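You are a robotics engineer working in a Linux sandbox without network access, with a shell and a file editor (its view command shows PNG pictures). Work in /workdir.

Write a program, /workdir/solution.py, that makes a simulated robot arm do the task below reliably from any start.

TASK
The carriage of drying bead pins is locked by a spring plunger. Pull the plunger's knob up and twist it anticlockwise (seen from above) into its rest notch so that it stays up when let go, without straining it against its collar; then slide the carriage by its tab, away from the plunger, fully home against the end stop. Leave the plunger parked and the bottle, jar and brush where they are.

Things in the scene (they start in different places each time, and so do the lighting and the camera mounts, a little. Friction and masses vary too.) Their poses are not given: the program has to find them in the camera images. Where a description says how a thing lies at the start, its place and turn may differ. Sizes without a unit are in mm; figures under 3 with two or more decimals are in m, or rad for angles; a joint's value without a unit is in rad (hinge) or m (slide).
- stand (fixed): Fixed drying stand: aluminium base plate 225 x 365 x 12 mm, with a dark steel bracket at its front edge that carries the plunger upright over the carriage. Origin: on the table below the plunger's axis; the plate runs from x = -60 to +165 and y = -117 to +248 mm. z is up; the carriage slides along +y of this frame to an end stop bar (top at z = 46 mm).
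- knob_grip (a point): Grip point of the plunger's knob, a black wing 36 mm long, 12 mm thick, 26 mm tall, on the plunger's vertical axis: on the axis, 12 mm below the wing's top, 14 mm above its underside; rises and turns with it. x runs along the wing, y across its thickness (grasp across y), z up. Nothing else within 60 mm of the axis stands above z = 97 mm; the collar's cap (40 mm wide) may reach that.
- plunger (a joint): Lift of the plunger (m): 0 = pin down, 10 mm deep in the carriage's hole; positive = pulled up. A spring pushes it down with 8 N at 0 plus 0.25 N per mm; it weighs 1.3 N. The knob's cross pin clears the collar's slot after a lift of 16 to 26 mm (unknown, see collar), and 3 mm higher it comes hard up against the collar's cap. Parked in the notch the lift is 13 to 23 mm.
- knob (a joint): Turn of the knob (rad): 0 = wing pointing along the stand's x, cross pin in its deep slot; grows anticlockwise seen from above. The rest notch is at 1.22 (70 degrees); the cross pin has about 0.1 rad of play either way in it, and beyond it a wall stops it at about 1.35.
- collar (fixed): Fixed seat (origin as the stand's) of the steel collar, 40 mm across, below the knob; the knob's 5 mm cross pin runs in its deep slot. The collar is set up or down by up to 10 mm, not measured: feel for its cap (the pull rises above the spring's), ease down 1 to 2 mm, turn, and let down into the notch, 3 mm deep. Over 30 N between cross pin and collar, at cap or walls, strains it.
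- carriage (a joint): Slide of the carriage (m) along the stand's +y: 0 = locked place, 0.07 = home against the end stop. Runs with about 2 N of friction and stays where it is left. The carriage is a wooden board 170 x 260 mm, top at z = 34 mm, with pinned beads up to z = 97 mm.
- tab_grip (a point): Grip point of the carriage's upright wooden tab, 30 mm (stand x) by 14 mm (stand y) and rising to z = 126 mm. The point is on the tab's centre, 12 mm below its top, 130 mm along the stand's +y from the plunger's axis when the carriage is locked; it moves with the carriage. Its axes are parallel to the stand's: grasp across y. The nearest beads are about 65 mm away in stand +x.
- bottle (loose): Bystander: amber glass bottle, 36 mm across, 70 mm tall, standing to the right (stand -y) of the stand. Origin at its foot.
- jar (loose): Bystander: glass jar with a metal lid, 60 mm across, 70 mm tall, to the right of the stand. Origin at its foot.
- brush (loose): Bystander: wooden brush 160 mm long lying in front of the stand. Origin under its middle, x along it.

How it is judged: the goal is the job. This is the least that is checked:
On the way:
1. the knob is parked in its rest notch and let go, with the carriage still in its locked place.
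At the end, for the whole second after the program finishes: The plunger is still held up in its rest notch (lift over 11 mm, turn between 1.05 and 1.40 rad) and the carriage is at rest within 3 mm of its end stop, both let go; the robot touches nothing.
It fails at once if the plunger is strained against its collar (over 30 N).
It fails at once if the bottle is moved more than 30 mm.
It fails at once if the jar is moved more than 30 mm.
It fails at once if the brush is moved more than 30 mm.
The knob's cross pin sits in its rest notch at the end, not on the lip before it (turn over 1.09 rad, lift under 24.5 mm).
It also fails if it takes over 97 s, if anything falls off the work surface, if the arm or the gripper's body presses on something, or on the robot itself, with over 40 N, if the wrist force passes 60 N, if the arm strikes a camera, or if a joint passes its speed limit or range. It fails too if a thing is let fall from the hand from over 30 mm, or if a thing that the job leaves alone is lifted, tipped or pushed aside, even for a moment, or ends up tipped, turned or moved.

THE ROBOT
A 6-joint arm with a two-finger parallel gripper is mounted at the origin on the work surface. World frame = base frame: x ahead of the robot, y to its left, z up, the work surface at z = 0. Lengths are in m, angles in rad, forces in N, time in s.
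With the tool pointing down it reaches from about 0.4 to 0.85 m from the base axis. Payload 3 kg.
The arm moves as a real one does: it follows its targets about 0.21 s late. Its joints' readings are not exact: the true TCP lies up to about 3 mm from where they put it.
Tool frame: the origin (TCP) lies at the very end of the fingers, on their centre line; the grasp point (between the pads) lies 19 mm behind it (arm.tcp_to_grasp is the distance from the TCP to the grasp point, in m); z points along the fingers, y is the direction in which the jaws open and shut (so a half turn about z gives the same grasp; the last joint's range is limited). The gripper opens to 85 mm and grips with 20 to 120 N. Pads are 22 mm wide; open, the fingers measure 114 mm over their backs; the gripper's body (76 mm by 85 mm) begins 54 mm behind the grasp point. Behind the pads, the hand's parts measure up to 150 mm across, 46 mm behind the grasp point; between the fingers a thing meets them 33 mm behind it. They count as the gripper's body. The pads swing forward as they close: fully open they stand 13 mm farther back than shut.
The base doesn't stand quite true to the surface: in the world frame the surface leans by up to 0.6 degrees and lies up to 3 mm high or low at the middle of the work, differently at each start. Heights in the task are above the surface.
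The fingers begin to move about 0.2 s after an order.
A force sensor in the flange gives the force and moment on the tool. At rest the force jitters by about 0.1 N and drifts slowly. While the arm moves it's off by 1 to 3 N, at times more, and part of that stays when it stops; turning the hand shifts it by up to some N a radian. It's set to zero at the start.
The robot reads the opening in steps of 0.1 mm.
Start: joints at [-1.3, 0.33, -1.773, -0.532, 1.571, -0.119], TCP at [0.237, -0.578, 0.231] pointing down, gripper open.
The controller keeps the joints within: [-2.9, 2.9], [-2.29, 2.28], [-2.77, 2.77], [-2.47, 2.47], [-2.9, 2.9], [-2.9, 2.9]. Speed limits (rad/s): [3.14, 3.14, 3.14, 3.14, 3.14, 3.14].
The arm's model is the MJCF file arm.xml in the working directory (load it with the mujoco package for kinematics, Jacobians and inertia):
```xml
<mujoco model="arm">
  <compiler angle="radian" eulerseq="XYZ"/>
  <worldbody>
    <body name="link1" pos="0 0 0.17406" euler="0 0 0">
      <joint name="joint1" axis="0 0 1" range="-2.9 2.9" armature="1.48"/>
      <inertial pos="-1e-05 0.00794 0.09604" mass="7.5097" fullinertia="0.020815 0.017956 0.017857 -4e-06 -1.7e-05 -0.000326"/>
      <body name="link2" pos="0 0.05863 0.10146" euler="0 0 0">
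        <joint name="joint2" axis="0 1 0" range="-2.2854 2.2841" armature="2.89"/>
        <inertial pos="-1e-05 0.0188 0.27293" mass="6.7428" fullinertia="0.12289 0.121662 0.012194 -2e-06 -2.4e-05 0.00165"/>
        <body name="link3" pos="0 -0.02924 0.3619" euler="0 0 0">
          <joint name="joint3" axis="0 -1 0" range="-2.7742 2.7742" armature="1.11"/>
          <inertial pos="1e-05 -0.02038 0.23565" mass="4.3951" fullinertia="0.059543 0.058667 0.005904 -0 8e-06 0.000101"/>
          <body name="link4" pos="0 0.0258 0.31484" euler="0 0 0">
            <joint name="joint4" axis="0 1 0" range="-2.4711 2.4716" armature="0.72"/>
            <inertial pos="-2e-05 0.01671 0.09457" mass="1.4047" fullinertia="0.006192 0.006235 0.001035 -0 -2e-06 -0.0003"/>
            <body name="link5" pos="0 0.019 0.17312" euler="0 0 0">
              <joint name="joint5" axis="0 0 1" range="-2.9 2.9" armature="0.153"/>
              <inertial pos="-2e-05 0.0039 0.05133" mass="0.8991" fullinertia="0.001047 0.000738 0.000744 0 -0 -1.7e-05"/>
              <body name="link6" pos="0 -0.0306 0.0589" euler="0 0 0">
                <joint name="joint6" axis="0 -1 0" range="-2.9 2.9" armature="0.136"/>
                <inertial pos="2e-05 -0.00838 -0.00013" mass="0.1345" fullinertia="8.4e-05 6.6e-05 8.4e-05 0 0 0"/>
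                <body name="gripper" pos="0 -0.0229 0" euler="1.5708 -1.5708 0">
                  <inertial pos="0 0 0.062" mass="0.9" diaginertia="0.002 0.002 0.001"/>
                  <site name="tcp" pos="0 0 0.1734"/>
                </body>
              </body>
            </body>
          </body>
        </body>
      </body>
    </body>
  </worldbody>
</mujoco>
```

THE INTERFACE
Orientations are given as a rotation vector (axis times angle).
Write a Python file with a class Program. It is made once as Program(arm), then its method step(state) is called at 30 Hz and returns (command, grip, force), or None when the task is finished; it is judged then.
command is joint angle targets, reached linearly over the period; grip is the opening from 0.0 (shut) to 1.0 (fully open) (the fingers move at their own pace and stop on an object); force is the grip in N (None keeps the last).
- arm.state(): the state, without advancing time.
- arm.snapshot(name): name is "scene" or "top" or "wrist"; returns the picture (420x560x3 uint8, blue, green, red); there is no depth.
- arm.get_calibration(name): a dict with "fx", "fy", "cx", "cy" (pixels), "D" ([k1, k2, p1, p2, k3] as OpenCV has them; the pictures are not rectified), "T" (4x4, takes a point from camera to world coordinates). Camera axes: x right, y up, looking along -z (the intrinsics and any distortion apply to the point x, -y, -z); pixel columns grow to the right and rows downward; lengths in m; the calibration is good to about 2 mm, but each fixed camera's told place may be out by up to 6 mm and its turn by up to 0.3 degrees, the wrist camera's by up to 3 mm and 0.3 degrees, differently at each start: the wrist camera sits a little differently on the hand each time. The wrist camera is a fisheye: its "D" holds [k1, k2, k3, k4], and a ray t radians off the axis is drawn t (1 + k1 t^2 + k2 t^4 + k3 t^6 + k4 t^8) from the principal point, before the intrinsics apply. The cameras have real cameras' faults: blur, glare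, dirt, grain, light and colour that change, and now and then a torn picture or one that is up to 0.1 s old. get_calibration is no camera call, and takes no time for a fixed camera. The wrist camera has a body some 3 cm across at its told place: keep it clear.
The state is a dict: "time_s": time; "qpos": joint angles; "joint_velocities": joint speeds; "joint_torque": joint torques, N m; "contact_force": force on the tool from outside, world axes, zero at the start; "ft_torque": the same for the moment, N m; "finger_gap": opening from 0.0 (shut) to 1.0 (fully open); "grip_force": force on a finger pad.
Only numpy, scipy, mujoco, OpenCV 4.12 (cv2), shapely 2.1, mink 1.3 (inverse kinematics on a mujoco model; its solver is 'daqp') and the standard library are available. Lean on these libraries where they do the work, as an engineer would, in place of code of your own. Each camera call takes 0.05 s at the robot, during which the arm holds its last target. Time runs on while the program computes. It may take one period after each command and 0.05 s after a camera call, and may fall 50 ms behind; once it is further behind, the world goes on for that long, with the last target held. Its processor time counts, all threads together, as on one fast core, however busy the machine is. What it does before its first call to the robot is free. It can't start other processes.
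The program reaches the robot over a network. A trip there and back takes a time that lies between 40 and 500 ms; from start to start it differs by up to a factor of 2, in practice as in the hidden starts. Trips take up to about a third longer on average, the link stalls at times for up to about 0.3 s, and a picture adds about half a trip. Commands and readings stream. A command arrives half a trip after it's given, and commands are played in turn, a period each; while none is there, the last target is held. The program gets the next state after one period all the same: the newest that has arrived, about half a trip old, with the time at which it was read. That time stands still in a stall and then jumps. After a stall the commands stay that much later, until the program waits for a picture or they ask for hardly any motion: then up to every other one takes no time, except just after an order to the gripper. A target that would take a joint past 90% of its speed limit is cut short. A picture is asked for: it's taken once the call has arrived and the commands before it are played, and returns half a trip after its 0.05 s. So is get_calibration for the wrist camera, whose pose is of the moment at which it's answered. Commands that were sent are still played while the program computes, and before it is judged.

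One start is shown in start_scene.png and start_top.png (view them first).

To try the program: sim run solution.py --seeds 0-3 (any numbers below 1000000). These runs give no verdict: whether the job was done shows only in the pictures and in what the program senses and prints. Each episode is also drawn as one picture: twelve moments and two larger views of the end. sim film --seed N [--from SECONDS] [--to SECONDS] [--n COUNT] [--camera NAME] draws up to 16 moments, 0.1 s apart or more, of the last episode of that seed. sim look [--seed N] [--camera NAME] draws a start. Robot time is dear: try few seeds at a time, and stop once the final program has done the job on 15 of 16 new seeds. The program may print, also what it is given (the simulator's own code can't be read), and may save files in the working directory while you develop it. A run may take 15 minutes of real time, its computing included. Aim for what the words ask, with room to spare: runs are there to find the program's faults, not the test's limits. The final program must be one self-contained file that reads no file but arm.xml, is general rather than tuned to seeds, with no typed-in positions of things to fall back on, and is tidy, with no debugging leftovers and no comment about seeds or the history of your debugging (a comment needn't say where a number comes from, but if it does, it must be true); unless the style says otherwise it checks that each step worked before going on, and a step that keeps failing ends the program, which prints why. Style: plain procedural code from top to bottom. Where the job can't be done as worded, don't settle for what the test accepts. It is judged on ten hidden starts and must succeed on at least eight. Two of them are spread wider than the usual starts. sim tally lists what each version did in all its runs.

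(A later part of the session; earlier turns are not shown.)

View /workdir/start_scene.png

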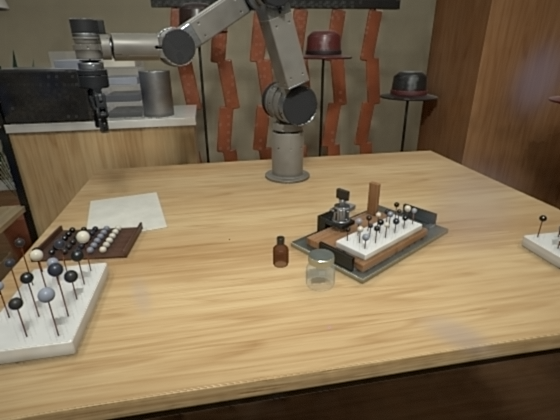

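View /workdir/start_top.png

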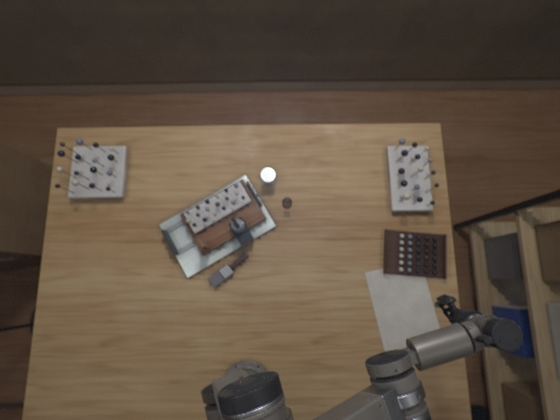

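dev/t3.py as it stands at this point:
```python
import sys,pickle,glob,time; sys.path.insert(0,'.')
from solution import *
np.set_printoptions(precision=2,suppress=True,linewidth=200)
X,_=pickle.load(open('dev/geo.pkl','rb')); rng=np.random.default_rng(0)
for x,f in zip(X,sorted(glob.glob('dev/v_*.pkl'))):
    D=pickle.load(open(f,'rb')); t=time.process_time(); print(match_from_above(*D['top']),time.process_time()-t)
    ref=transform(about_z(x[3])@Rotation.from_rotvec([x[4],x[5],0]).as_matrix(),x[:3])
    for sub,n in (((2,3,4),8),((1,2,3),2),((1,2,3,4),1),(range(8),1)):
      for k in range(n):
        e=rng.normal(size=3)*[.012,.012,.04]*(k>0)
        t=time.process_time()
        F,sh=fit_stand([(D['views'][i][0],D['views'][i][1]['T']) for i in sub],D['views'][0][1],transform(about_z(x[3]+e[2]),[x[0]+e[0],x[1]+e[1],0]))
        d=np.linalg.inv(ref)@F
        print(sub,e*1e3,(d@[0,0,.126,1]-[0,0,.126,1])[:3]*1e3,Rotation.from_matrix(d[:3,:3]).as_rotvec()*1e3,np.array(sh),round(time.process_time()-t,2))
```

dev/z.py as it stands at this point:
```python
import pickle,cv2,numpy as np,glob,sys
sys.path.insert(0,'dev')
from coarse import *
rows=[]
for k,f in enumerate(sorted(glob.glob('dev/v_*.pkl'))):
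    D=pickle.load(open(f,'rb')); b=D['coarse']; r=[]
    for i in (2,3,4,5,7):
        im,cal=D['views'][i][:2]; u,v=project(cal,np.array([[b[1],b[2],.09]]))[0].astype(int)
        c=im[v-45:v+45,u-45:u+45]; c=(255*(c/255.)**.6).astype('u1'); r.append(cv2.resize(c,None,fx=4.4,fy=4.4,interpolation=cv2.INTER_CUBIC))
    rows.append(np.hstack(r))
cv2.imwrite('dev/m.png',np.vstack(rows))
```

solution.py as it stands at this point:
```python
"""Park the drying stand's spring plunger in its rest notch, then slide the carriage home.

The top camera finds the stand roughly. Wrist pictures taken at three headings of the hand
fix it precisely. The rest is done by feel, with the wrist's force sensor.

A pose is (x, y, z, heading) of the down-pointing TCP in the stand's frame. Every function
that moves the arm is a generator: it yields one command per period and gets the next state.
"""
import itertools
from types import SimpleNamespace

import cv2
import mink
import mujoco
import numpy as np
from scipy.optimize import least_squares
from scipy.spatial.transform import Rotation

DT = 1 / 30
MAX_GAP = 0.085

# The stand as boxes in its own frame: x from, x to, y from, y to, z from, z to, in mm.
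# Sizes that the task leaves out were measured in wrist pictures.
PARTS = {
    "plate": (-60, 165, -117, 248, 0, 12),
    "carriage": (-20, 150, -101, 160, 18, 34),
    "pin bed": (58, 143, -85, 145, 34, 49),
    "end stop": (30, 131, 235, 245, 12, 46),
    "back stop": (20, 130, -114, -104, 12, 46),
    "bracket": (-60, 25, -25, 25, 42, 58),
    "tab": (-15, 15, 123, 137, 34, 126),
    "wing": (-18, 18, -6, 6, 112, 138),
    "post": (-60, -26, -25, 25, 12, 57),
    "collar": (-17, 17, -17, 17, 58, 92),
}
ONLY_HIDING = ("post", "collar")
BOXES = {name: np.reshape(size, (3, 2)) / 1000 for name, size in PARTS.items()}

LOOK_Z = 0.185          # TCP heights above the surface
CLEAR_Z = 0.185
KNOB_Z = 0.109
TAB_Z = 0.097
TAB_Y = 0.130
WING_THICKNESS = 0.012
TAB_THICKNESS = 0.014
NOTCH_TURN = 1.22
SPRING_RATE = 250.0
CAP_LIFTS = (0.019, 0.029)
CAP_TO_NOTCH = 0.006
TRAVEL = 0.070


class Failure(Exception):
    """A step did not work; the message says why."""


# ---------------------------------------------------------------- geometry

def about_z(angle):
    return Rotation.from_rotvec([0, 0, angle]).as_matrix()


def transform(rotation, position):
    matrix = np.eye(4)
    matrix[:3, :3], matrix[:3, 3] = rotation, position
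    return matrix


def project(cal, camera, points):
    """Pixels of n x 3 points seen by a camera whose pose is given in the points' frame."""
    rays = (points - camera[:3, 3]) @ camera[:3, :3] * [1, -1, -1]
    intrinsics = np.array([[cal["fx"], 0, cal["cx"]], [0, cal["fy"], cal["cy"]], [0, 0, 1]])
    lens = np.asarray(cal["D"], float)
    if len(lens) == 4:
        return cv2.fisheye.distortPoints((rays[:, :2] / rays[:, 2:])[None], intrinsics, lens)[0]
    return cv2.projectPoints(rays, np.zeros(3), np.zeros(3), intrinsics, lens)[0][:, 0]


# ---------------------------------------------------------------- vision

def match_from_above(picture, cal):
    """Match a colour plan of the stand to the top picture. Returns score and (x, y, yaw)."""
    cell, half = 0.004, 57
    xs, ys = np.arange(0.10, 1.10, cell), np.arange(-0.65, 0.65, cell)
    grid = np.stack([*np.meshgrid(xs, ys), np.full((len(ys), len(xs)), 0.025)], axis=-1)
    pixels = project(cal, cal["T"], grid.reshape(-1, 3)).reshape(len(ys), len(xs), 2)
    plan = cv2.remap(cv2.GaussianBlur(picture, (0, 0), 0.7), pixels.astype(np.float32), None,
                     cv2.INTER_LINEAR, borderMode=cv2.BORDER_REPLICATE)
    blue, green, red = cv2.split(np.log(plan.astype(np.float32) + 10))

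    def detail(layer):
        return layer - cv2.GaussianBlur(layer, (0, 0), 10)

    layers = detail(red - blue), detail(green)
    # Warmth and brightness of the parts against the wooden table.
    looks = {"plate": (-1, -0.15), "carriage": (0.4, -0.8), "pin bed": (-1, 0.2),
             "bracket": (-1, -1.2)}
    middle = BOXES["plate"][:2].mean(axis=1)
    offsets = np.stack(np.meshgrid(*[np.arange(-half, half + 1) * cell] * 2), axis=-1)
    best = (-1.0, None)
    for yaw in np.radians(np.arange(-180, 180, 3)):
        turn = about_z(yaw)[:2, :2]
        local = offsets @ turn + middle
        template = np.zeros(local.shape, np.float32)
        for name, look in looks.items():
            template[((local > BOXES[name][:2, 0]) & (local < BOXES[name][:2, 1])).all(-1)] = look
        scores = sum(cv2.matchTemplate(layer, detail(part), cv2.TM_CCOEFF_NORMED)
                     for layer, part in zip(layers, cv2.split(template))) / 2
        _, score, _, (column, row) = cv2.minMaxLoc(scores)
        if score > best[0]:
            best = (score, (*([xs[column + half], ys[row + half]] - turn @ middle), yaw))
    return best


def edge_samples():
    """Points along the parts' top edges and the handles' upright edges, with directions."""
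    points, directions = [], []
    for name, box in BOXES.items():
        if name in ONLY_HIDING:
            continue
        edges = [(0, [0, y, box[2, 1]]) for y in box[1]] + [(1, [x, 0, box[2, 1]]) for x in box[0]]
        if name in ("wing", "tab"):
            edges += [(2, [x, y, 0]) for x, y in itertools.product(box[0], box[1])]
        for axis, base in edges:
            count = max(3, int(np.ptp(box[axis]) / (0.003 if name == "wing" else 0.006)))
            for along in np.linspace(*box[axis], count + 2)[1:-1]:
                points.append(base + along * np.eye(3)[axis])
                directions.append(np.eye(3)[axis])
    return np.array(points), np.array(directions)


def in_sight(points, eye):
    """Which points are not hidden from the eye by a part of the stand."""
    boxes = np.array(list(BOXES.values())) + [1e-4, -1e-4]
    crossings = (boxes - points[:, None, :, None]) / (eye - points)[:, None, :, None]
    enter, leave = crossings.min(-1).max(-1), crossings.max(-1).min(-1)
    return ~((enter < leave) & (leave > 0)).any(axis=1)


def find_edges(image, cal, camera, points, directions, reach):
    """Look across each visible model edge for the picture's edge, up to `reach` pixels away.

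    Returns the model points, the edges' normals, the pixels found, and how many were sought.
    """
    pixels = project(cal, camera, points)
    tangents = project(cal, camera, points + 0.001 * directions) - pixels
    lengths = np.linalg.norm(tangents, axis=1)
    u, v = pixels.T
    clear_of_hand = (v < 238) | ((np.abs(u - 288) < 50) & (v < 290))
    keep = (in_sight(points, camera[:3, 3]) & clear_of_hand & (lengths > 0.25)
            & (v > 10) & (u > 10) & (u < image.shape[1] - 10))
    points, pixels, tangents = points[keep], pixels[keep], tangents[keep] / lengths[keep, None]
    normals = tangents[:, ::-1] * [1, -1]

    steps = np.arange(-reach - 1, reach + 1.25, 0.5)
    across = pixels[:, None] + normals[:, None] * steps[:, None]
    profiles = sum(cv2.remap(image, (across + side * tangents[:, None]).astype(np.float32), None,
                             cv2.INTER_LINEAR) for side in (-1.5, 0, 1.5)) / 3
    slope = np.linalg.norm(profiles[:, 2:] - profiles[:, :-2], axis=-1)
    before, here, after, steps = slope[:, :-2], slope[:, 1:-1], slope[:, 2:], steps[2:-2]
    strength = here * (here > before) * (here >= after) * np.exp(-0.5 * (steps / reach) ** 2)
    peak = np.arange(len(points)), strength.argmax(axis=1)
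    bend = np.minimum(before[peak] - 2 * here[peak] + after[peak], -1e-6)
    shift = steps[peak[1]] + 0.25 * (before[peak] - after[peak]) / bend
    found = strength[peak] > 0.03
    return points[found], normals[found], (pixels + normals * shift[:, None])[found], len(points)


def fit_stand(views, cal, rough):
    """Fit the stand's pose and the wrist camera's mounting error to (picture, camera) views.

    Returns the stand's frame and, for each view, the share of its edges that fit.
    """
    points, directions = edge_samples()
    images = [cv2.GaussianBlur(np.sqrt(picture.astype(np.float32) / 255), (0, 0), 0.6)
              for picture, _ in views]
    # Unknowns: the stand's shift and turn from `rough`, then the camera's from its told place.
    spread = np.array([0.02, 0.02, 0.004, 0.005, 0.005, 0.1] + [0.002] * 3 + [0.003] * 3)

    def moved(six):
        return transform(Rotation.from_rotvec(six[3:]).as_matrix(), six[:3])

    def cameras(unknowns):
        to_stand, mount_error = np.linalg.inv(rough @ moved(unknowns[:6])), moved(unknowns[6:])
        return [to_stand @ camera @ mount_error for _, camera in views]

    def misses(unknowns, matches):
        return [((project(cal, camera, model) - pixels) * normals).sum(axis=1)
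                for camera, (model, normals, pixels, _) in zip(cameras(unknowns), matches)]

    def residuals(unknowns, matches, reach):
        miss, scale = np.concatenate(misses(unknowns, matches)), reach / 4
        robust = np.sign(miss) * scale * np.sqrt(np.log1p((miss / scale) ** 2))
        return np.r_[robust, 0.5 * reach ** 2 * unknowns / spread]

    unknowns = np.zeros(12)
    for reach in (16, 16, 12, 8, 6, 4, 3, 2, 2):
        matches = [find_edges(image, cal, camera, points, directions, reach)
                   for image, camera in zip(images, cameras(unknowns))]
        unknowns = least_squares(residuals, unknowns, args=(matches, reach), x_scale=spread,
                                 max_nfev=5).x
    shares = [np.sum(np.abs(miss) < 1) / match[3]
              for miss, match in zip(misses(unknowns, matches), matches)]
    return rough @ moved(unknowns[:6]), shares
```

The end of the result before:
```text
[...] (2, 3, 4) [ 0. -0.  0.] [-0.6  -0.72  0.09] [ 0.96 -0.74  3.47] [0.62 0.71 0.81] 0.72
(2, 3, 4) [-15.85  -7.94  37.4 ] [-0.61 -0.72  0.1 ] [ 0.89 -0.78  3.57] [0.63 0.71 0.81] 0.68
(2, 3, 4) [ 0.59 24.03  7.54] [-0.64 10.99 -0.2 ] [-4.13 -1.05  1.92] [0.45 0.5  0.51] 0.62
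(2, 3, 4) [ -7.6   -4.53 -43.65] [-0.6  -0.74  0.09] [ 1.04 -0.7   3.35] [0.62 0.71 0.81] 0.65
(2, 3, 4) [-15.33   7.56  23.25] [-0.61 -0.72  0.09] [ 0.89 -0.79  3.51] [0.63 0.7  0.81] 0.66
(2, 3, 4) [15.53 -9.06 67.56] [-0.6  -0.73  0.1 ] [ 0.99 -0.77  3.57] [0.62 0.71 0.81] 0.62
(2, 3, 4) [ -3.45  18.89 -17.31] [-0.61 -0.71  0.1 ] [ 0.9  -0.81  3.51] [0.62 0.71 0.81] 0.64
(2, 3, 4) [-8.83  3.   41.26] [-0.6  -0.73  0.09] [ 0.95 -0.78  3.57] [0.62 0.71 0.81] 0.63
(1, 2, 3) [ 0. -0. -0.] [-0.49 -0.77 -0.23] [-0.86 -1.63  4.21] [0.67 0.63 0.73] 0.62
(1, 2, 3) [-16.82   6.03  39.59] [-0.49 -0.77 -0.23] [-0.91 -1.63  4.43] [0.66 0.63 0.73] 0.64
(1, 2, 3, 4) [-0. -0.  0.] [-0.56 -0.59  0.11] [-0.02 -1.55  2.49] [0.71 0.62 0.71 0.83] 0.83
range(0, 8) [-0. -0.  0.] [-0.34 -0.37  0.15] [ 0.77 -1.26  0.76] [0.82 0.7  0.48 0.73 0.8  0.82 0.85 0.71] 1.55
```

```bash
cd /workdir; cat > dev/t4.py <<'E'
import sys,pickle,glob,time; sys.path.insert(0,'.')
from solution import *
np.set_printoptions(precision=2,suppress=True,linewidth=200)
X,_=pickle.load(open('dev/geo.pkl','rb'))
P,Dr=edge_samples()
mv=lambda s:transform(Rotation.from_rotvec(s[3:]).as_matrix(),s[:3])
M=mujoco.MjModel.from_xml_path('arm.xml'); C=mink.Configuration(M)
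for x,f in zip(X,sorted(glob.glob('dev/v_*.pkl'))):
    D=pickle.load(open(f,'rb'))
    ref=transform(about_z(x[3])@Rotation.from_rotvec([x[4],x[5],0]).as_matrix(),x[:3])
    for im,cal,st,q in D['views']:
        I=cv2.GaussianBlur(np.sqrt(im.astype('f4')/255),(0,0),.6); c0=np.linalg.inv(ref)@cal['T']@mv(x[6:]); z=np.zeros(6)
        for r in (4,3,2,2,2):
            m=find_edges(I,cal,mv(z)@c0,P,Dr,r)
            s=least_squares(lambda z:((project(cal,mv(z)@c0,m[0])-m[2])*m[1]).sum(1),z,loss='cauchy',f_scale=.4,x_scale=[1,1,1,5,5,5]); z=s.x
        C.update(st['qpos']); H=np.linalg.inv(C.get_transform_frame_to_world('tcp','site').as_matrix())@cal['T']
        print((mv(z)@[0,0,.1,1]-[0,0,.1,1])[:3]*1e3,z[3:]*1e3,round(np.mean(abs(s.fun)<1),2),round(np.median(abs(s.fun)),2),H[:3,3]*1e3,(st['qpos']-q)*1e3)
    print()
E
OMP_NUM_THREADS=1 python dev/t4.py
```

```text
[-0.5   0.65  0.04] [-6.41 -6.61 -1.11] 0.9 0.32 [  68.19  -10.98 -141.26] [-0.14 -0.21 -0.27 -0.24  0.04  0.03]
[-0.43  0.19 -0.42] [-0.97 -3.84 -0.31] 0.83 0.4 [  68.17  -10.96 -141.27] [-0.04  0.08  0.16  0.13 -0.   -0.13]
[0.64 2.34 0.87] [6.53 1.16 7.7 ] 0.85 0.34 [  68.13  -11.01 -141.26] [ 1.09 -1.15 -1.28  0.03  0.03 -0.46]
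[-0.03  0.97  0.01] [-4.2   1.45 -2.75] 0.88 0.29 [  68.17  -10.98 -141.27] [ 0.02 -0.05 -0.11 -0.    0.    0.68]
[ 0.94 -0.53  1.06] [-6.95 -6.12  4.76] 0.87 0.34 [  68.17  -10.97 -141.26] [ 0.01  0.01  1.48  0.02  0.01 -1.36]
[-0.35  0.88 -1.1 ] [ -4.82 -10.23  -0.15] 0.89 0.28 [  68.19  -10.97 -141.28] [-0.03 -0.02 -0.07 -0.06  0.    0.  ]
[-0.09  0.58 -0.19] [-4.53 -1.62  0.78] 0.91 0.29 [  68.2   -11.   -141.28] [0.05 0.14 0.16 0.14 0.01 0.14]
[-1.14  0.27 -0.72] [  0.62 -11.37   0.43] 0.83 0.26 [  68.2   -10.99 -141.29] [-0.23  0.03 -0.01 -0.01  0.02 -0.19]

[-0.2   0.1  -0.02] [-5.36 -5.47 -2.76] 0.86 0.31 [  68.19  -10.96 -141.28] [-0.09 -0.15 -0.26 -0.27  0.    0.03]
[0.69 0.27 0.44] [-2.97  9.22 -3.16] 0.88 0.32 [  68.18  -10.99 -141.27] [-0.11 -0.    0.03  0.02  0.   -0.01]
[-0.1   2.21  1.24] [-2.41 -4.84  6.12] 0.85 0.38 [  68.2   -10.97 -141.27] [ 0.62 -0.03 -0.02 -0.02 -0.   -0.22]
[-1.46  1.1   0.32] [-4.71 -2.76 -9.16] 0.79 0.3 [  68.19  -10.98 -141.25] [-0.02 -0.01  0.02 -0.02  0.02  0.61]
[0.55 0.82 0.18] [-4.66  5.32  2.56] 0.87 0.28 [  68.19  -10.97 -141.27] [-0.   -0.   -0.01 -0.02  0.   -0.75]
[ 0.25  0.65 -0.33] [-2.26  4.37 -2.49] 0.93 0.29 [  68.19  -10.99 -141.25] [-0.02 -0.05 -0.03 -0.02 -0.01  0.01]
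[-0.02  1.03 -0.66] [-3.14 -3.23 -1.88] 0.84 0.36 [  68.2   -10.99 -141.27] [ 0.06  0.18  0.21  0.26 -0.02  0.26]
[-0.54  0.36  0.07] [-2.1  -2.91 -1.01] 0.87 0.3 [  68.19  -10.99 -141.29] [-0.14 -0.04 -0.1  -0.11  0.02 -0.03]

[-0.14  0.39  0.71] [-5.43 -2.01 -1.75] 0.9 0.34 [  68.18  -10.99 -141.29] [-0.18 -0.25 -0.39 -0.37  0.03 -0.24]
[ 0.24  0.25 -0.4 ] [-0.19 17.69 -1.1 ] 0.86 0.34 [  68.18  -10.98 -141.26] [-0.12 -0.08 -0.72  0.03 -0.04 -0.03]
[0.23 2.97 2.42] [ -8.15 -11.13   7.37] 0.89 0.27 [  68.2   -10.98 -141.29] [ 1.21  0.01  1.39  0.02  0.01 -0.53]
[-0.41  1.35  0.31] [-7.19 -0.8  -4.66] 0.87 0.25 [  68.17  -10.98 -141.29] [ 0.01  0.01  0.15  0.02 -0.02  0.77]
[-0.09  0.64 -0.32] [-3.98 -3.27  3.  ] 0.83 0.32 [  68.17  -10.98 -141.28] [-0.    0.01 -0.17  0.01  0.03 -1.36]
[-0.4   0.95 -0.85] [-4.97 -8.82 -1.42] 0.89 0.28 [  68.17  -10.99 -141.28] [ 0.23 -0.05 -0.06 -0.05  0.04  0.14]
[-0.11  0.45 -0.24] [-4.12 -1.49 -0.26] 0.89 0.36 [  68.18  -10.99 -141.31] [-1.42  0.36  0.4   0.45  0.02 -0.44]
[-0.76  0.31 -0.73] [  2.29 -10.63  -0.8 ] 0.77 0.28 [  68.17  -10.99 -141.28] [-0.18 -0.21 -0.26 -0.27  0.02 -0.03]
```

```bash
cd /workdir; python - <<'E'
s=open('solution.py').read()
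s=s[:s.index("def find_edges")]
s=s.replace("from scipy.optimize","from scipy.ndimage import maximum_filter1d\nfrom scipy.optimize")
s+='''def edge_slopes(image, cal, camera, model, reach):
    """The picture's contrast along lines across each visible model edge, `reach` pixels each way.

    Returns the edges' points, pixels and normals, the steps along the normals, and the contrast.
    """
    points, directions = model
    pixels = project(cal, camera, points)
    tangents = project(cal, camera, points + 0.001 * directions) - pixels
    lengths = np.linalg.norm(tangents, axis=1)
    u, v = pixels.T
    clear_of_hand = (v < 238) | ((np.abs(u - 288) < 50) & (v < 290))
    keep = (in_sight(points, camera[:3, 3]) & clear_of_hand & (lengths > 0.25)
            & (v > 10) & (u > 10) & (u < image.shape[1] - 10))
    points, pixels, tangents = points[keep], pixels[keep], tangents[keep] / lengths[keep, None]
    normals = tangents[:, ::-1] * [1, -1]
    steps = np.arange(-reach - 1, reach + 1.25, 0.5)
    across = pixels[:, None] + normals[:, None] * steps[:, None]
    colours = sum(cv2.remap(image, (across + side * tangents[:, None]).astype(np.float32), None,
                            cv2.INTER_LINEAR) for side in (-1.5, 0, 1.5)) / 3
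    slopes = np.linalg.norm(colours[:, 2:] - colours[:, :-2], axis=-1)
    return points, pixels, normals, steps[1:-1], slopes


def search_shift(images, cal, cameras, model):
    """The stand's small (x, y, yaw) shift that lays the model's edges on the most contrast."""
    span = np.arange(-0.026, 0.027, 0.002)
    shifts = np.array(list(itertools.product(span, span, np.arange(-0.09, 0.091, 0.015))))
    scores = np.zeros(len(shifts))
    for image, camera in zip(images, cameras):
        points, pixels, normals, steps, slopes = edge_slopes(image, cal, camera, model, 40)
        rates = np.stack([((project(cal, camera, points + 0.001 * way) - pixels) * normals).sum(1)
                          for way in ([1, 0, 0], [0, 1, 0], np.cross([0, 0, 1], points))]) / 0.001
        contrast = np.sqrt(maximum_filter1d(slopes, 3, axis=1))
        for rate, line in zip(rates.T, contrast):
            scores += np.interp(shifts @ rate, steps, line)
    return shifts[scores.argmax()]


def find_edges(image, cal, camera, model, reach):
    """Pair model edge points with the picture's edges.

    Returns the points, their normals, the pixels found, and how many points were sought.
    """
    points, pixels, normals, steps, slopes = edge_slopes(image, cal, camera, model, reach)
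    before, here, after, steps = slopes[:, :-2], slopes[:, 1:-1], slopes[:, 2:], steps[1:-1]
    strength = here * (here > before) * (here >= after) * np.exp(-0.5 * (steps / reach) ** 2)
    peak = np.arange(len(points)), strength.argmax(axis=1)
    bend = np.minimum(before[peak] - 2 * here[peak] + after[peak], -1e-6)
    shift = steps[peak[1]] + 0.25 * (before[peak] - after[peak]) / bend
    found = strength[peak] > 0.02
    return points[found], normals[found], (pixels + normals * shift[:, None])[found], len(points)


def fit_stand(pictures, hands, cal, mount, rough):
    """Fit the stand's frame to wrist pictures taken at the given frames of the hand.

    Returns the frame and, for each picture, the share of the model's edges that fit it.
    """
    model = edge_samples()
    images = [cv2.GaussianBlur(np.sqrt(picture.astype(np.float32) / 255), (0, 0), 0.6)
              for picture in pictures]
    # Unknowns: the stand's shift and turn from `rough`, the camera's from its told mount,
    # and the last joint's play in each picture.
    spread = np.array([0.02, 0.02, 0.004, 0.005, 0.005, 0.1] + [0.002] * 3 + [0.003] * 3
                      + [0.005] * len(hands))

    def moved(six):
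        return transform(Rotation.from_rotvec(six[3:]).as_matrix(), six[:3])

    def cameras(unknowns):
        to_stand = np.linalg.inv(rough @ moved(unknowns[:6]))
        true_mount = mount @ moved(unknowns[6:12])
        return [to_stand @ hand @ transform(about_z(play), 0) @ true_mount
                for hand, play in zip(hands, unknowns[12:])]

    def misses(unknowns, matches):
        return [((project(cal, camera, points) - pixels) * normals).sum(axis=1)
                for camera, (points, normals, pixels, _) in zip(cameras(unknowns), matches)]

    def residuals(unknowns, matches, reach):
        miss, scale = np.concatenate(misses(unknowns, matches)), reach / 4
        robust = np.sign(miss) * scale * np.sqrt(np.log1p((miss / scale) ** 2))
        return np.r_[robust, 0.5 * reach ** 2 * unknowns / spread]

    unknowns = np.zeros(len(spread))
    unknowns[[0, 1, 5]] = search_shift(images, cal, cameras(unknowns), model)
    for reach in (6, 5, 4, 3, 2, 2):
        matches = [find_edges(image, cal, camera, model, reach)
                   for image, camera in zip(images, cameras(unknowns))]
        unknowns = least_squares(residuals, unknowns, args=(matches, reach), x_scale=spread,
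                                 max_nfev=5).x
    shares = [np.sum(np.abs(miss) < 1) / match[3]
              for miss, match in zip(misses(unknowns, matches), matches)]
    return rough @ moved(unknowns[:6]), np.array(shares)
'''
open('solution.py','w').write(s)
t=open('dev/t3.py').read()
t=t.replace("fit_stand([(D['views'][i][0],D['views'][i][1]['T']) for i in sub],D['views'][0][1],","fit_stand([D['views'][i][0] for i in sub],[D['views'][i][1]['T']@np.linalg.inv(H) for i in sub],D['views'][0][1],H,")
t=t.replace("    for sub,n","    C=mink.Configuration(mujoco.MjModel.from_xml_path('arm.xml')); C.update(D['views'][1][2]['qpos']); H=np.linalg.inv(C.get_transform_frame_to_world('tcp','site').as_matrix())@D['views'][1][1]['T']\n    for sub,n")
open('dev/t3.py','w').write(t)
E
OMP_NUM_THREADS=1 OPENBLAS_NUM_THREADS=1 python dev/t3.py
```

```text
(0.6371335983276367, (np.float64(0.5535466292349296), np.float64(0.06315684194593228), np.float64(0.8377580409572782))) 2.1369456380000003
Traceback (most recent call last):
  File "/workdir/dev/t3.py", line 13, in <module>
    F,sh=fit_stand([D['views'][i][0] for i in sub],[D['views'][i][1]['T']@np.linalg.inv(H) for i in sub],D['views'][0][1],H,transform(about_z(x[3]+e[2]),[x[0]+e[0],x[1]+e[1],0]))
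         ~~~~~~~~~^^^^^^^^^^^^^^^^^^^^^^^^^^^^^^^^^^^^^^^^^^^^^^^^^^^^^^^^^^^^^^^^^^^^^^^^^^^^^^^^^^^^^^^^^^^^^^^^^^^^^^^^^^^^^^^^^^^^^^^^^^^^^^^^^^^^^^^^^^^^^^^^^^^^^^^^^^^^^^^^
  File "/workdir/solution.py", line 226, in fit_stand
    unknowns[[0, 1, 5]] = search_shift(images, cal, cameras(unknowns), model)
                          ~~~~~~~~~~~~^^^^^^^^^^^^^^^^^^^^^^^^^^^^^^^^^^^^^^^
  File "/workdir/solution.py", line 171, in search_shift
    rates = np.stack([((project(cal, camera, points + 0.001 * way) - pixels) * normals).sum(1)
                                                      ~~~~~~^~~~~
TypeError: can't multiply sequence by non-int of type 'float'
```

```bash
cd /workdir; sed -i 's/for way in (\[1, 0, 0\], \[0, 1, 0\], np.cross/for way in (*np.eye(3)[:2], np.cross/' solution.py; OMP_NUM_THREADS=1 OPENBLAS_NUM_THREADS=1 python dev/t3.py; python - <<'E'
import sys,pickle,glob,cProfile,pstats
from solution import *
D=pickle.load(open(sorted(glob.glob('dev/v_*.pkl'))[0],'rb'))
cProfile.run("match_from_above(*D['top'])",'/tmp/p'); pstats.Stats('/tmp/p').sort_stats('tottime').print_stats(6)
E
```

```text
(0.6371335983276367, (np.float64(0.5535466292349296), np.float64(0.06315684194593228), np.float64(0.8377580409572782))) 1.94349617
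(2, 3, 4) [ 0. -0.  0.] [-0.75 -1.33  0.6 ] [ 0.5  -1.7   4.55] [0.81 0.79 0.51] 1.07
(2, 3, 4) [ 1.26 -6.43 14.46] [-0.76 -1.3   0.6 ] [ 0.26 -1.74  4.6 ] [0.8  0.79 0.51] 1.02
(2, 3, 4) [ 15.65  11.36 -28.15] [-0.75 -1.28  0.61] [ 0.24 -1.72  4.62] [0.81 0.79 0.51] 1.02
(2, 3, 4) [-15.19  -7.48   1.65] [-0.75 -1.2   0.59] [-0.08 -1.62  4.63] [0.81 0.79 0.52] 1.09
(2, 3, 4) [-27.9   -2.63 -49.84] [-0.75 -1.29  0.6 ] [ 0.3  -1.67  4.53] [0.8  0.79 0.51] 1.02
(2, 3, 4) [ -8.79  -6.53 -12.65] [-0.75 -1.24  0.61] [ 0.06 -1.66  4.6 ] [0.81 0.78 0.52] 0.99
(2, 3, 4) [ 4.94 12.51 -5.14] [-0.76 -1.2   0.58] [-0.04 -1.69  4.63] [0.81 0.78 0.51] 0.99
(2, 3, 4) [16.4  -7.98 14.06] [-0.75 -1.33  0.61] [ 0.36 -1.7   4.71] [0.8  0.79 0.5 ] 1.01
(1, 2, 3) [ 0.  0. -0.] [-0.7  -1.17  0.03] [-0.12 -3.22  6.91] [0.77 0.82 0.81] 0.99
(1, 2, 3) [-11.06  -5.49   8.81] [-0.71 -1.17  0.03] [-0.18 -3.12  6.91] [0.77 0.82 0.81] 0.97
(1, 2, 3, 4) [-0. -0. -0.] [-0.35 -0.1  -0.27] [ 1.48 -2.11  2.84] [0.81 0.59 0.8  0.71] 1.34
range(0, 8) [0. 0. 0.] [-0.26 -0.43  0.08] [1.88 0.2  0.35] [0.86 0.83 0.6  0.78 0.65 0.87 0.85 0.77] 2.61
(0.5516054630279541, (np.float64(0.5969409861491348), np.float64(-0.1376534398250696), np.float64(-0.10471975511965978))) 1.3680563029999995
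(2, 3, 4) [-0. -0.  0.] [-0.36 -1.23 -0.12] [ 4.07 -1.52  4.11] [0.77 0.73 0.8 ] 0.96
(2, 3, 4) [ 17.92 -15.11  60.56] [-0.35 -1.24 -0.12] [ 4.04 -1.51  4.37] [0.76 0.73 0.8 ] 0.96
(2, 3, 4) [16.15  9.38 10.58] [-0.36 -1.23 -0.11] [ 4.02 -1.64  4.3 ] [0.76 0.73 0.8 ] 0.97
(2, 3, 4) [-3.77 17.5  78.41] [-0.38 -1.24 -0.13] [ 4.09 -1.65  4.42] [0.76 0.73 0.8 ] 0.97
(2, 3, 4) [21.62 15.78 14.3 ] [-0.34 -1.2  -0.1 ] [ 3.87 -1.46  4.19] [0.76 0.73 0.81] 0.98
(2, 3, 4) [-14.5   -0.05  26.26] [-0.39 -1.26 -0.13] [ 4.07 -1.55  4.26] [0.77 0.72 0.8 ] 0.97
(2, 3, 4) [-15.46   4.74  17.19] [-0.38 -1.24 -0.12] [ 4.07 -1.6   4.31] [0.76 0.73 0.8 ] 0.95
(2, 3, 4) [  8.35 -14.21 -26.47] [-0.38 -1.26 -0.13] [ 4.12 -1.54  4.11] [0.77 0.72 0.8 ] 0.96
(1, 2, 3) [-0. -0.  0.] [ 0.1  -1.44 -0.52] [5.09 0.33 8.96] [0.79 0.79 0.76] 0.94
(1, 2, 3) [ -5.95   3.95 -10.34] [ 0.09 -1.42 -0.52] [5.04 0.25 9.03] [0.79 0.79 0.76] 1.0
(1, 2, 3, 4) [0. 0. 0.] [-0.29 -1.03 -0.17] [ 4.22 -1.36  4.58] [0.84 0.73 0.72 0.81] 1.36
range(0, 8) [-0.  0.  0.] [ 0.22 -0.41  0.17] [1.86 1.37 1.8 ] [0.84 0.83 0.65 0.7  0.81 0.91 0.77 0.82] 2.88
(0.6111680865287781, (np.float64(0.6123362466656093), np.float64(-0.08768014175405112), np.float64(-0.2617993877991494))) 1.2166547310000055
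(2, 3, 4) [ 0. -0.  0.] [-0.24  0.2   4.72] [-1.54 -1.82  0.  ] [0.54 0.4  0.44] 0.45
(2, 3, 4) [-15.85  -7.94  37.4 ] [-0.68 -0.62  0.04] [ 0.82 -1.04  2.34] [0.72 0.74 0.82] 0.74
(2, 3, 4) [ 0.59 24.03  7.54] [-0.67 -0.61  0.05] [ 0.83 -1.02  2.21] [0.71 0.73 0.82] 0.84
(2, 3, 4) [ -7.6   -4.53 -43.65] [-0.67 -0.62  0.05] [ 0.87 -0.97  2.04] [0.72 0.73 0.82] 0.75
(2, 3, 4) [-15.33   7.56  23.25] [-0.67 -0.62  0.05] [ 0.88 -0.95  2.16] [0.71 0.73 0.82] 0.73
(2, 3, 4) [15.53 -9.06 67.56] [-0.67 -0.62  0.04] [ 0.81 -0.98  2.37] [0.71 0.74 0.82] 0.74
(2, 3, 4) [ -3.45  18.89 -17.31] [-0.67 -0.62  0.05] [ 0.83 -0.93  2.12] [0.72 0.73 0.82] 0.79
(2, 3, 4) [-8.83  3.   41.26] [-0.69 -0.62  0.04] [ 0.85 -1.04  2.15] [0.72 0.73 0.82] 0.98
(1, 2, 3) [ 0. -0. -0.] [-0.24  0.2   4.72] [-1.54 -1.82  0.  ] [0.55 0.54 0.4 ] 0.65
(1, 2, 3) [-16.82   6.03  39.59] [-0.52 -0.69 -0.21] [-0.95 -1.67  2.71] [0.71 0.72 0.77] 0.76
(1, 2, 3, 4) [-0. -0.  0.] [-0.24  0.2   4.72] [-1.54 -1.82  0.  ] [0.55 0.54 0.4  0.44] 0.79
range(0, 8) [-0. -0.  0.] [-0.24  0.2   4.72] [-1.54 -1.82  0.  ] [0.55 0.55 0.54 0.4  0.44 0.48 0.49 0.52] 1.7
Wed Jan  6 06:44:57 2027    /tmp/p

         3379 function calls in 1.131 seconds

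   Ordered by: internal time
   List reduced from 55 to 6 due to restriction <6>

   ncalls  tottime  percall  cumtime  percall filename:lineno(function)
      240    0.509    0.002    0.509    0.002 {matchTemplate}
        1    0.207    0.207    1.130    1.130 /workdir/solution.py:82(match_from_above)
      243    0.136    0.001    0.136    0.001 {GaussianBlur}
      481    0.130    0.000    0.130    0.000 {method 'reduce' of 'numpy.ufunc' objects}
        1    0.061    0.061    0.061    0.061 {projectPoints}
      120    0.020    0.000    0.669    0.006 {built-in method builtins.sum}
```

```bash
cd /workdir; python - <<'E'
s=open('solution.py').read()
s=s.replace('''    def residuals(unknowns, matches, reach):
        miss, scale = np.concatenate(misses(unknowns, matches)), reach / 4
        robust = np.sign(miss) * scale * np.sqrt(np.log1p((miss / scale) ** 2))
        return np.r_[robust, 0.5 * reach ** 2 * unknowns / spread]
''','''    def residuals(change, start, matches, reach):
        miss, scale = np.concatenate(misses(start + change, matches)), reach / 4
        robust = np.sign(miss) * scale * np.sqrt(np.log1p((miss / scale) ** 2))
        return np.r_[robust, 0.5 * reach ** 2 * (start + change) / spread]
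''').replace('''        unknowns = least_squares(residuals, unknowns, args=(matches, reach), x_scale=spread,
                                 max_nfev=5).x
''','''        unknowns += least_squares(residuals, np.zeros(len(spread)), x_scale=spread, max_nfev=5,
                                  args=(unknowns, matches, reach)).x
''')
s+='''

# ---------------------------------------------------------------- arm

def make_rig(arm):
    """Everything that the steps share: kinematics, the latest state and the current orders."""
    kinematics = mink.Configuration(mujoco.MjModel.from_xml_path("arm.xml"))
    state = arm.state()
    return SimpleNamespace(
        arm=arm, kinematics=kinematics, task=mink.FrameTask("tcp", "site", 1.0, 1.0),
        state=state, joints=np.array(state["qpos"]), opening=1.0, grip=40.0,
        stand=np.eye(4), pose=np.zeros(4), turning_bias=np.zeros(3), zero=np.zeros(4))


def hand_frame(rig, joints):
    rig.kinematics.update(joints)
    return rig.kinematics.get_transform_frame_to_world("tcp", "site").as_matrix()


def pose_of(rig, joints):
    hand = np.linalg.inv(rig.stand) @ hand_frame(rig, joints)
    return np.r_[hand[:3, 3], np.arctan2(hand[1, 0], hand[0, 0])]


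def measured_pose(rig):
    return pose_of(rig, rig.state["qpos"])


def use_stand_frame(rig, stand):
    rig.stand = stand
    rig.pose = pose_of(rig, rig.joints)


def load(rig):
    """Force on the hand along the stand's axes, and the moment about its z."""
    bias = hand_frame(rig, rig.state["qpos"])[:3, :3] @ rig.turning_bias
    axes = rig.stand[:3, :3]
    return np.r_[(rig.state["contact_force"] - bias) @ axes,
                 rig.state["ft_torque"] @ axes[:, 2]] - rig.zero


def tick(rig):
    """Send the commanded pose for one period."""
    goal = rig.stand @ transform(about_z(rig.pose[3]) @ np.diag([1, -1, -1]), rig.pose[:3])
    rig.task.set_target(mink.SE3.from_matrix(goal))
    rig.kinematics.update(rig.joints)
    for _ in range(10):
        rig.kinematics.integrate_inplace(
            mink.solve_ik(rig.kinematics, [rig.task], 1.0, "daqp", 1e-9), 1.0)
        if np.abs(rig.task.compute_error(rig.kinematics)).max() < 1e-5:
            break
    else:
        raise Failure(f"the arm cannot reach the pose {rig.pose.round(3)}")
    rig.joints = rig.kinematics.q.copy()
    rig.state = yield rig.joints, rig.opening, rig.grip


def hold(rig, seconds):
    """Stay put. Returns the median load over that time."""
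    loads = []
    for _ in range(round(seconds / DT)):
        yield from tick(rig)
        loads.append(load(rig))
    return np.median(loads, axis=0)


def arrive(rig):
    """Wait until the readings show the hand at the commanded pose."""
    for _ in range(round(3 / DT)):
        error = np.abs(measured_pose(rig) - rig.pose)
        if error[:3].max() < 0.0012 and error[3] < 0.005:
            return
        yield from tick(rig)
    raise Failure(f"the hand does not arrive at {rig.pose.round(3)}")


def move(rig, goal, speed=0.25, guarded=False):
    """Move smoothly in a straight line; a guarded move must meet nothing on its way."""
    start, way = rig.pose.copy(), np.asarray(goal) - rig.pose
    seconds = max(0.5, np.linalg.norm(way[:3]) / speed, abs(way[3]) / 1.2)
    for share in np.linspace(0, 1, round(seconds / DT) + 1)[1:]:
        rig.pose = start + way * share ** 2 * (3 - 2 * share)
        yield from tick(rig)
        if guarded and np.linalg.norm(load(rig)[:3]) > 15:
            raise Failure("the hand met something on its way down")


def tare(rig):
    reading = yield from hold(rig, 0.3)
    rig.zero = rig.zero + reading


def give_way(rig, axes):
    """One period in which the hand yields to the force along the stand's x and/or y."""
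    force = load(rig)[axes]
    excess = force - np.clip(force, -1.0, 1.0)
    rig.pose[axes] += np.clip(COMPLIANCE * excess, -0.002, 0.002) * DT
    yield from tick(rig)


def gap(rig):
    return rig.state["finger_gap"] * MAX_GAP


def grasp(rig, name, above, z, thickness, grip, axes):
    """Come down over a handle and close on it, yielding so as not to bend it aside."""
    rig.opening = (thickness + 0.030) / MAX_GAP
    yield from move(rig, above)
    yield from arrive(rig)
    yield from tare(rig)
    yield from move(rig, [above[0], above[1], z, above[3]], speed=0.06, guarded=True)
    rig.opening = (thickness + 0.008) / MAX_GAP
    yield from arrive(rig)
    yield from hold(rig, 0.2)
    yield from tare(rig)
    rig.opening, rig.grip = 0.0, grip
    gripping = 0.0
    for _ in range(round(4 / DT)):
        yield from give_way(rig, axes)
        gripping += DT * (rig.state["grip_force"] > 0.5 * grip)
        if gripping > 0.4 and np.abs(load(rig)[axes]).max() < 3:
            break
    if not gripping or abs(gap(rig) - thickness) > 0.003:
        raise Failure(f"the {name} is not in the fingers (gap {gap(rig) * 1000:.1f} mm)")


def let_go(rig, thickness):
    """Open the fingers and rise clear of the stand."""
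    rig.opening = (thickness + 0.030) / MAX_GAP
    for _ in range(round(3 / DT)):
        yield from tick(rig)
        if gap(rig) > thickness + 0.015:
            break
    else:
        raise Failure("the fingers do not open")
    yield from move(rig, [*rig.pose[:2], CLEAR_Z, rig.pose[3]], speed=0.08)


# ---------------------------------------------------------------- the job

def find_stand_roughly(rig):
    cal = rig.arm.get_calibration("top")
    for _ in range(3):
        score, (x, y, yaw) = match_from_above(rig.arm.snapshot("top"), cal)
        if score > 0.33:
            return transform(about_z(yaw), [x, y, 0])
    raise Failure(f"the top camera does not show the stand (best match {score:.2f})")


def survey(rig, cal, mount):
    """Look at the stand with the hand turned three ways, to fix the stand's frame.

    The same stops give the part of the force sensor's bias that turns with the hand.
    """
    pictures, hands, forces = [], [], []
    for heading in (-1.2, 1.2, 0.0):
        yield from move(rig, [0, 0, LOOK_Z, heading])
        yield from hold(rig, 0.6)
        pictures.append(rig.arm.snapshot("wrist"))
        rig.state = rig.arm.state()
        hands.append(hand_frame(rig, rig.state["qpos"]))
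        forces.append(rig.state["contact_force"][:2])
    turning = np.vstack([np.c_[hand[:2, :2], np.eye(2)] for hand in hands])
    rig.turning_bias[:2] = np.linalg.lstsq(turning, np.concatenate(forces))[0][:2]
    stand, shares = fit_stand(pictures, hands, cal, mount, rig.stand)
    print("fit", shares.round(2))
    use_stand_frame(rig, stand)


def creep(rig, axis, speed, lead, axes):
    """One period of motion along an axis, the command never more than `lead` ahead of the hand."""
    ahead = (rig.pose[axis] - measured_pose(rig)[axis]) * np.sign(speed)
    rig.pose[axis] += np.sign(speed) * np.clip(lead - ahead, 0, abs(speed) * DT)
    yield from give_way(rig, axes)


def pull_to_cap(rig):
    """Pull the knob up until the pull rises above the spring's. Returns the TCP's height there."""
    start = measured_pose(rig)[2]
    preloads = []
    for _ in range(round(25 / DT)):
        z = measured_pose(rig)[2]
        lift = z - start
        preload = -load(rig)[2] - SPRING_RATE * lift
        if 0.006 < lift < 0.017:
            preloads.append(preload)
        if preload > 25:
            raise Failure("the plunger jams")
        if lift > 0.017 and preload > np.median(preloads) + 4:
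            return z
        if lift > CAP_LIFTS[1] + 0.005:
            raise Failure("no cap was felt")
        if rig.pose[2] - start < 0.016:
            yield from creep(rig, 2, 0.008, 0.005, [0, 1])
        else:
            yield from creep(rig, 2, 0.002, 0.0012, [0, 1])
    raise Failure("the plunger does not rise")


def turn_to_notch(rig):
    for _ in range(round(15 / DT)):
        if abs(load(rig)[3]) > 0.3:
            raise Failure("the knob does not turn")
        if measured_pose(rig)[3] > NOTCH_TURN - 0.01:
            return
        yield from creep(rig, 3, min(0.3, max(1e-9, (NOTCH_TURN - rig.pose[3]) / DT)), 0.15, [0, 1])
    raise Failure("the knob does not turn")


def lower_into_notch(rig, cap):
    for _ in range(round(10 / DT)):
        drop = cap - measured_pose(rig)[2]
        if -load(rig)[2] < 3:
            print("drop", drop)
            return
        if drop > 0.011:
            raise Failure("the notch does not take the spring's load")
        yield from creep(rig, 2, -0.002, 0.0012, [0, 1])
    raise Failure("the knob does not come down")


def slide_home(rig):
    start = measured_pose(rig)[1]
    for _ in range(round(25 / DT)):
        slid = measured_pose(rig)[1] - start
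        if -load(rig)[1] > 10:
            print("slid", slid)
            rig.pose[1] = start + slid - 0.0003
            yield from hold(rig, 1.0)
            return
        if rig.pose[1] - start < 0.002 or rig.pose[1] - start > 0.065:
            yield from creep(rig, 1, 0.003, 0.0015, [0])
        else:
            yield from creep(rig, 1, 0.02, 0.012, [0])
    raise Failure("no stop")


def do_job(arm):
    rig = make_rig(arm)
    cal = arm.get_calibration("wrist")
    mount = np.linalg.inv(hand_frame(rig, rig.joints)) @ cal["T"]
    rig.state = yield
    use_stand_frame(rig, find_stand_roughly(rig))
    yield from survey(rig, cal, mount)

    yield from grasp(rig, "knob", [0, 0, 0.16, 0], KNOB_Z, WING_THICKNESS, 50.0, [0, 1])
    cap = yield from pull_to_cap(rig)
    rig.pose[2] = cap - 0.0018
    yield from hold(rig, 1.0)
    yield from turn_to_notch(rig)
    yield from lower_into_notch(rig, cap)
    yield from let_go(rig, WING_THICKNESS)

    yield from grasp(rig, "tab", [0, TAB_Y, 0.175, 0], TAB_Z, TAB_THICKNESS, 30.0, [0, 1])
    yield from slide_home(rig)
    yield from let_go(rig, TAB_THICKNESS)
    yield from arrive(rig)


class Program:
    def __init__(self, arm):
        self.job = do_job(arm)
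        next(self.job)

    def step(self, state):
        try:
            return self.job.send(state)
        except StopIteration:
            return None
        except Failure as reason:
            print(f"Stopped: {reason}")
            return None
'''
s=s.replace("TRAVEL = 0.070\n","TRAVEL = 0.070\nCOMPLIANCE = 5e-5\n")
open('solution.py','w').write(s)
E
cat > dev/tail.py <<'E'


import pickle as _pk, sys as _sys
_LOG=[]; _PICS=[]; _tick=tick; _P=Program; _RIG=[]
def tick(rig):
    f=_sys._getframe(1); names=[]
    while f and f.f_code.co_name!='do_job': names.append(f.f_code.co_name); f=f.f_back
    yield from _tick(rig)
    if not _RIG: _RIG.append(rig)
    _LOG.append((names[::-1],rig.state['time_s'],rig.pose.copy(),measured_pose(rig),load(rig),gap(rig),rig.state['grip_force'],np.array(rig.state['ft_torque']),np.array(rig.state['qpos'])))
class _Arm:
    def __init__(s,a): s.a=a
    def __getattr__(s,n): return getattr(s.a,n)
    def snapshot(s,n):
        im=s.a.snapshot(n); _PICS.append((n,im,s.a.state())); return im
class Program(_P):
    def __init__(s,arm): s.arm=_Arm(arm); super().__init__(s.arm)
    def step(s,st):
        r=super().step(st)
        if r is None:
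            s.arm.snapshot('wrist'); c=s.arm.get_calibration('wrist'); S=_RIG[0].stand
            n=f'dev/log_{S[0,3]:.3f}_{S[1,3]:.3f}.pkl'; print(n)
            _pk.dump(dict(log=_LOG,pics=_PICS,cal=c,stand=S,top=s.arm.get_calibration('top')),open(n,'wb'))
        return r
E
cat > dev/plot.py <<'E'
import pickle,sys,numpy as np,cv2
def panel(t,ys,names,W=1800,H=190,marks=()):
    im=np.full((H,W,3),255,'u1'); lo,hi=min(y.min() for y in ys),max(y.max() for y in ys); hi+=1e-6
    X=lambda a:(60+(a-t[0])/(t[-1]-t[0])*(W-70)); Y=lambda a:H-12-(a-lo)/(hi-lo)*(H-24)
    for v in np.linspace(lo,hi,5): cv2.line(im,(60,int(Y(v))),(W,int(Y(v))),(225,)*3); cv2.putText(im,f'{v:.2f}',(0,int(Y(v))+4),0,.4,(0,0,0))
    for a,n in marks: cv2.line(im,(int(X(a)),0),(int(X(a)),H),(200,)*3); cv2.putText(im,f'{a:.0f}{n[:6]}',(int(X(a)),H-2),0,.35,(90,90,90))
    for i,(y,n) in enumerate(zip(ys,names)):
        c=[(0,0,220),(0,150,0),(220,0,0)][i]; cv2.polylines(im,[np.c_[X(t),Y(y)].astype('i4')],False,c); cv2.putText(im,n,(70+i*120,12),0,.45,c)
    return im
L=pickle.load(open(sys.argv[1],'rb'))['log']; L=[l for l in L if l[0][0] not in('survey',)]
if len(sys.argv)>2: L=[l for l in L if float(sys.argv[2])<l[1]<float(sys.argv[3])]
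t=np.array([l[1] for l in L]); c,m,F=[np.array([l[i] for l in L]) for i in(2,3,4)]
mk=[(L[i][1],L[i][0][0]) for i in range(len(L)) if i==0 or L[i][0][0]!=L[i-1][0][0]]
P=[([F[:,0],F[:,1]],['Fx','Fy']),([F[:,2]],['Fz']),([F[:,3]],['Mz']),([c[:,2]*1e3,m[:,2]*1e3],['zc','zm']),([c[:,0]*1e3,m[:,0]*1e3],['xc','xm']),([c[:,1]*1e3,m[:,1]*1e3],['yc','ym']),([c[:,3],m[:,3]],['hc','hm']),([np.array([l[5]*1e3 for l in L]),np.array([l[6] for l in L])],['gap','grip'])]
cv2.imwrite('dev/m.png',np.vstack([panel(t,y,n,marks=mk) for y,n in P]))
E
cat solution.py dev/tail.py > dev/run.py; sim run dev/run.py --seeds 0
```

```text
seed 0: ran (50.28 s, 0.91 s of it while the program computed)
  peaks (forces smoothed over 0.04 s; joint_speed as a share of its limit): {'wrist_N': 47.87, 'joint_speed': 0.56}
  printed:
    fit [0.77 0.79 0.83]
    Stopped: the knob does not come down
    dev/log_0.590_-0.133.pkl
seed 0 drawn, picture: /workdir/pics/film_6_0.png
1 run
```

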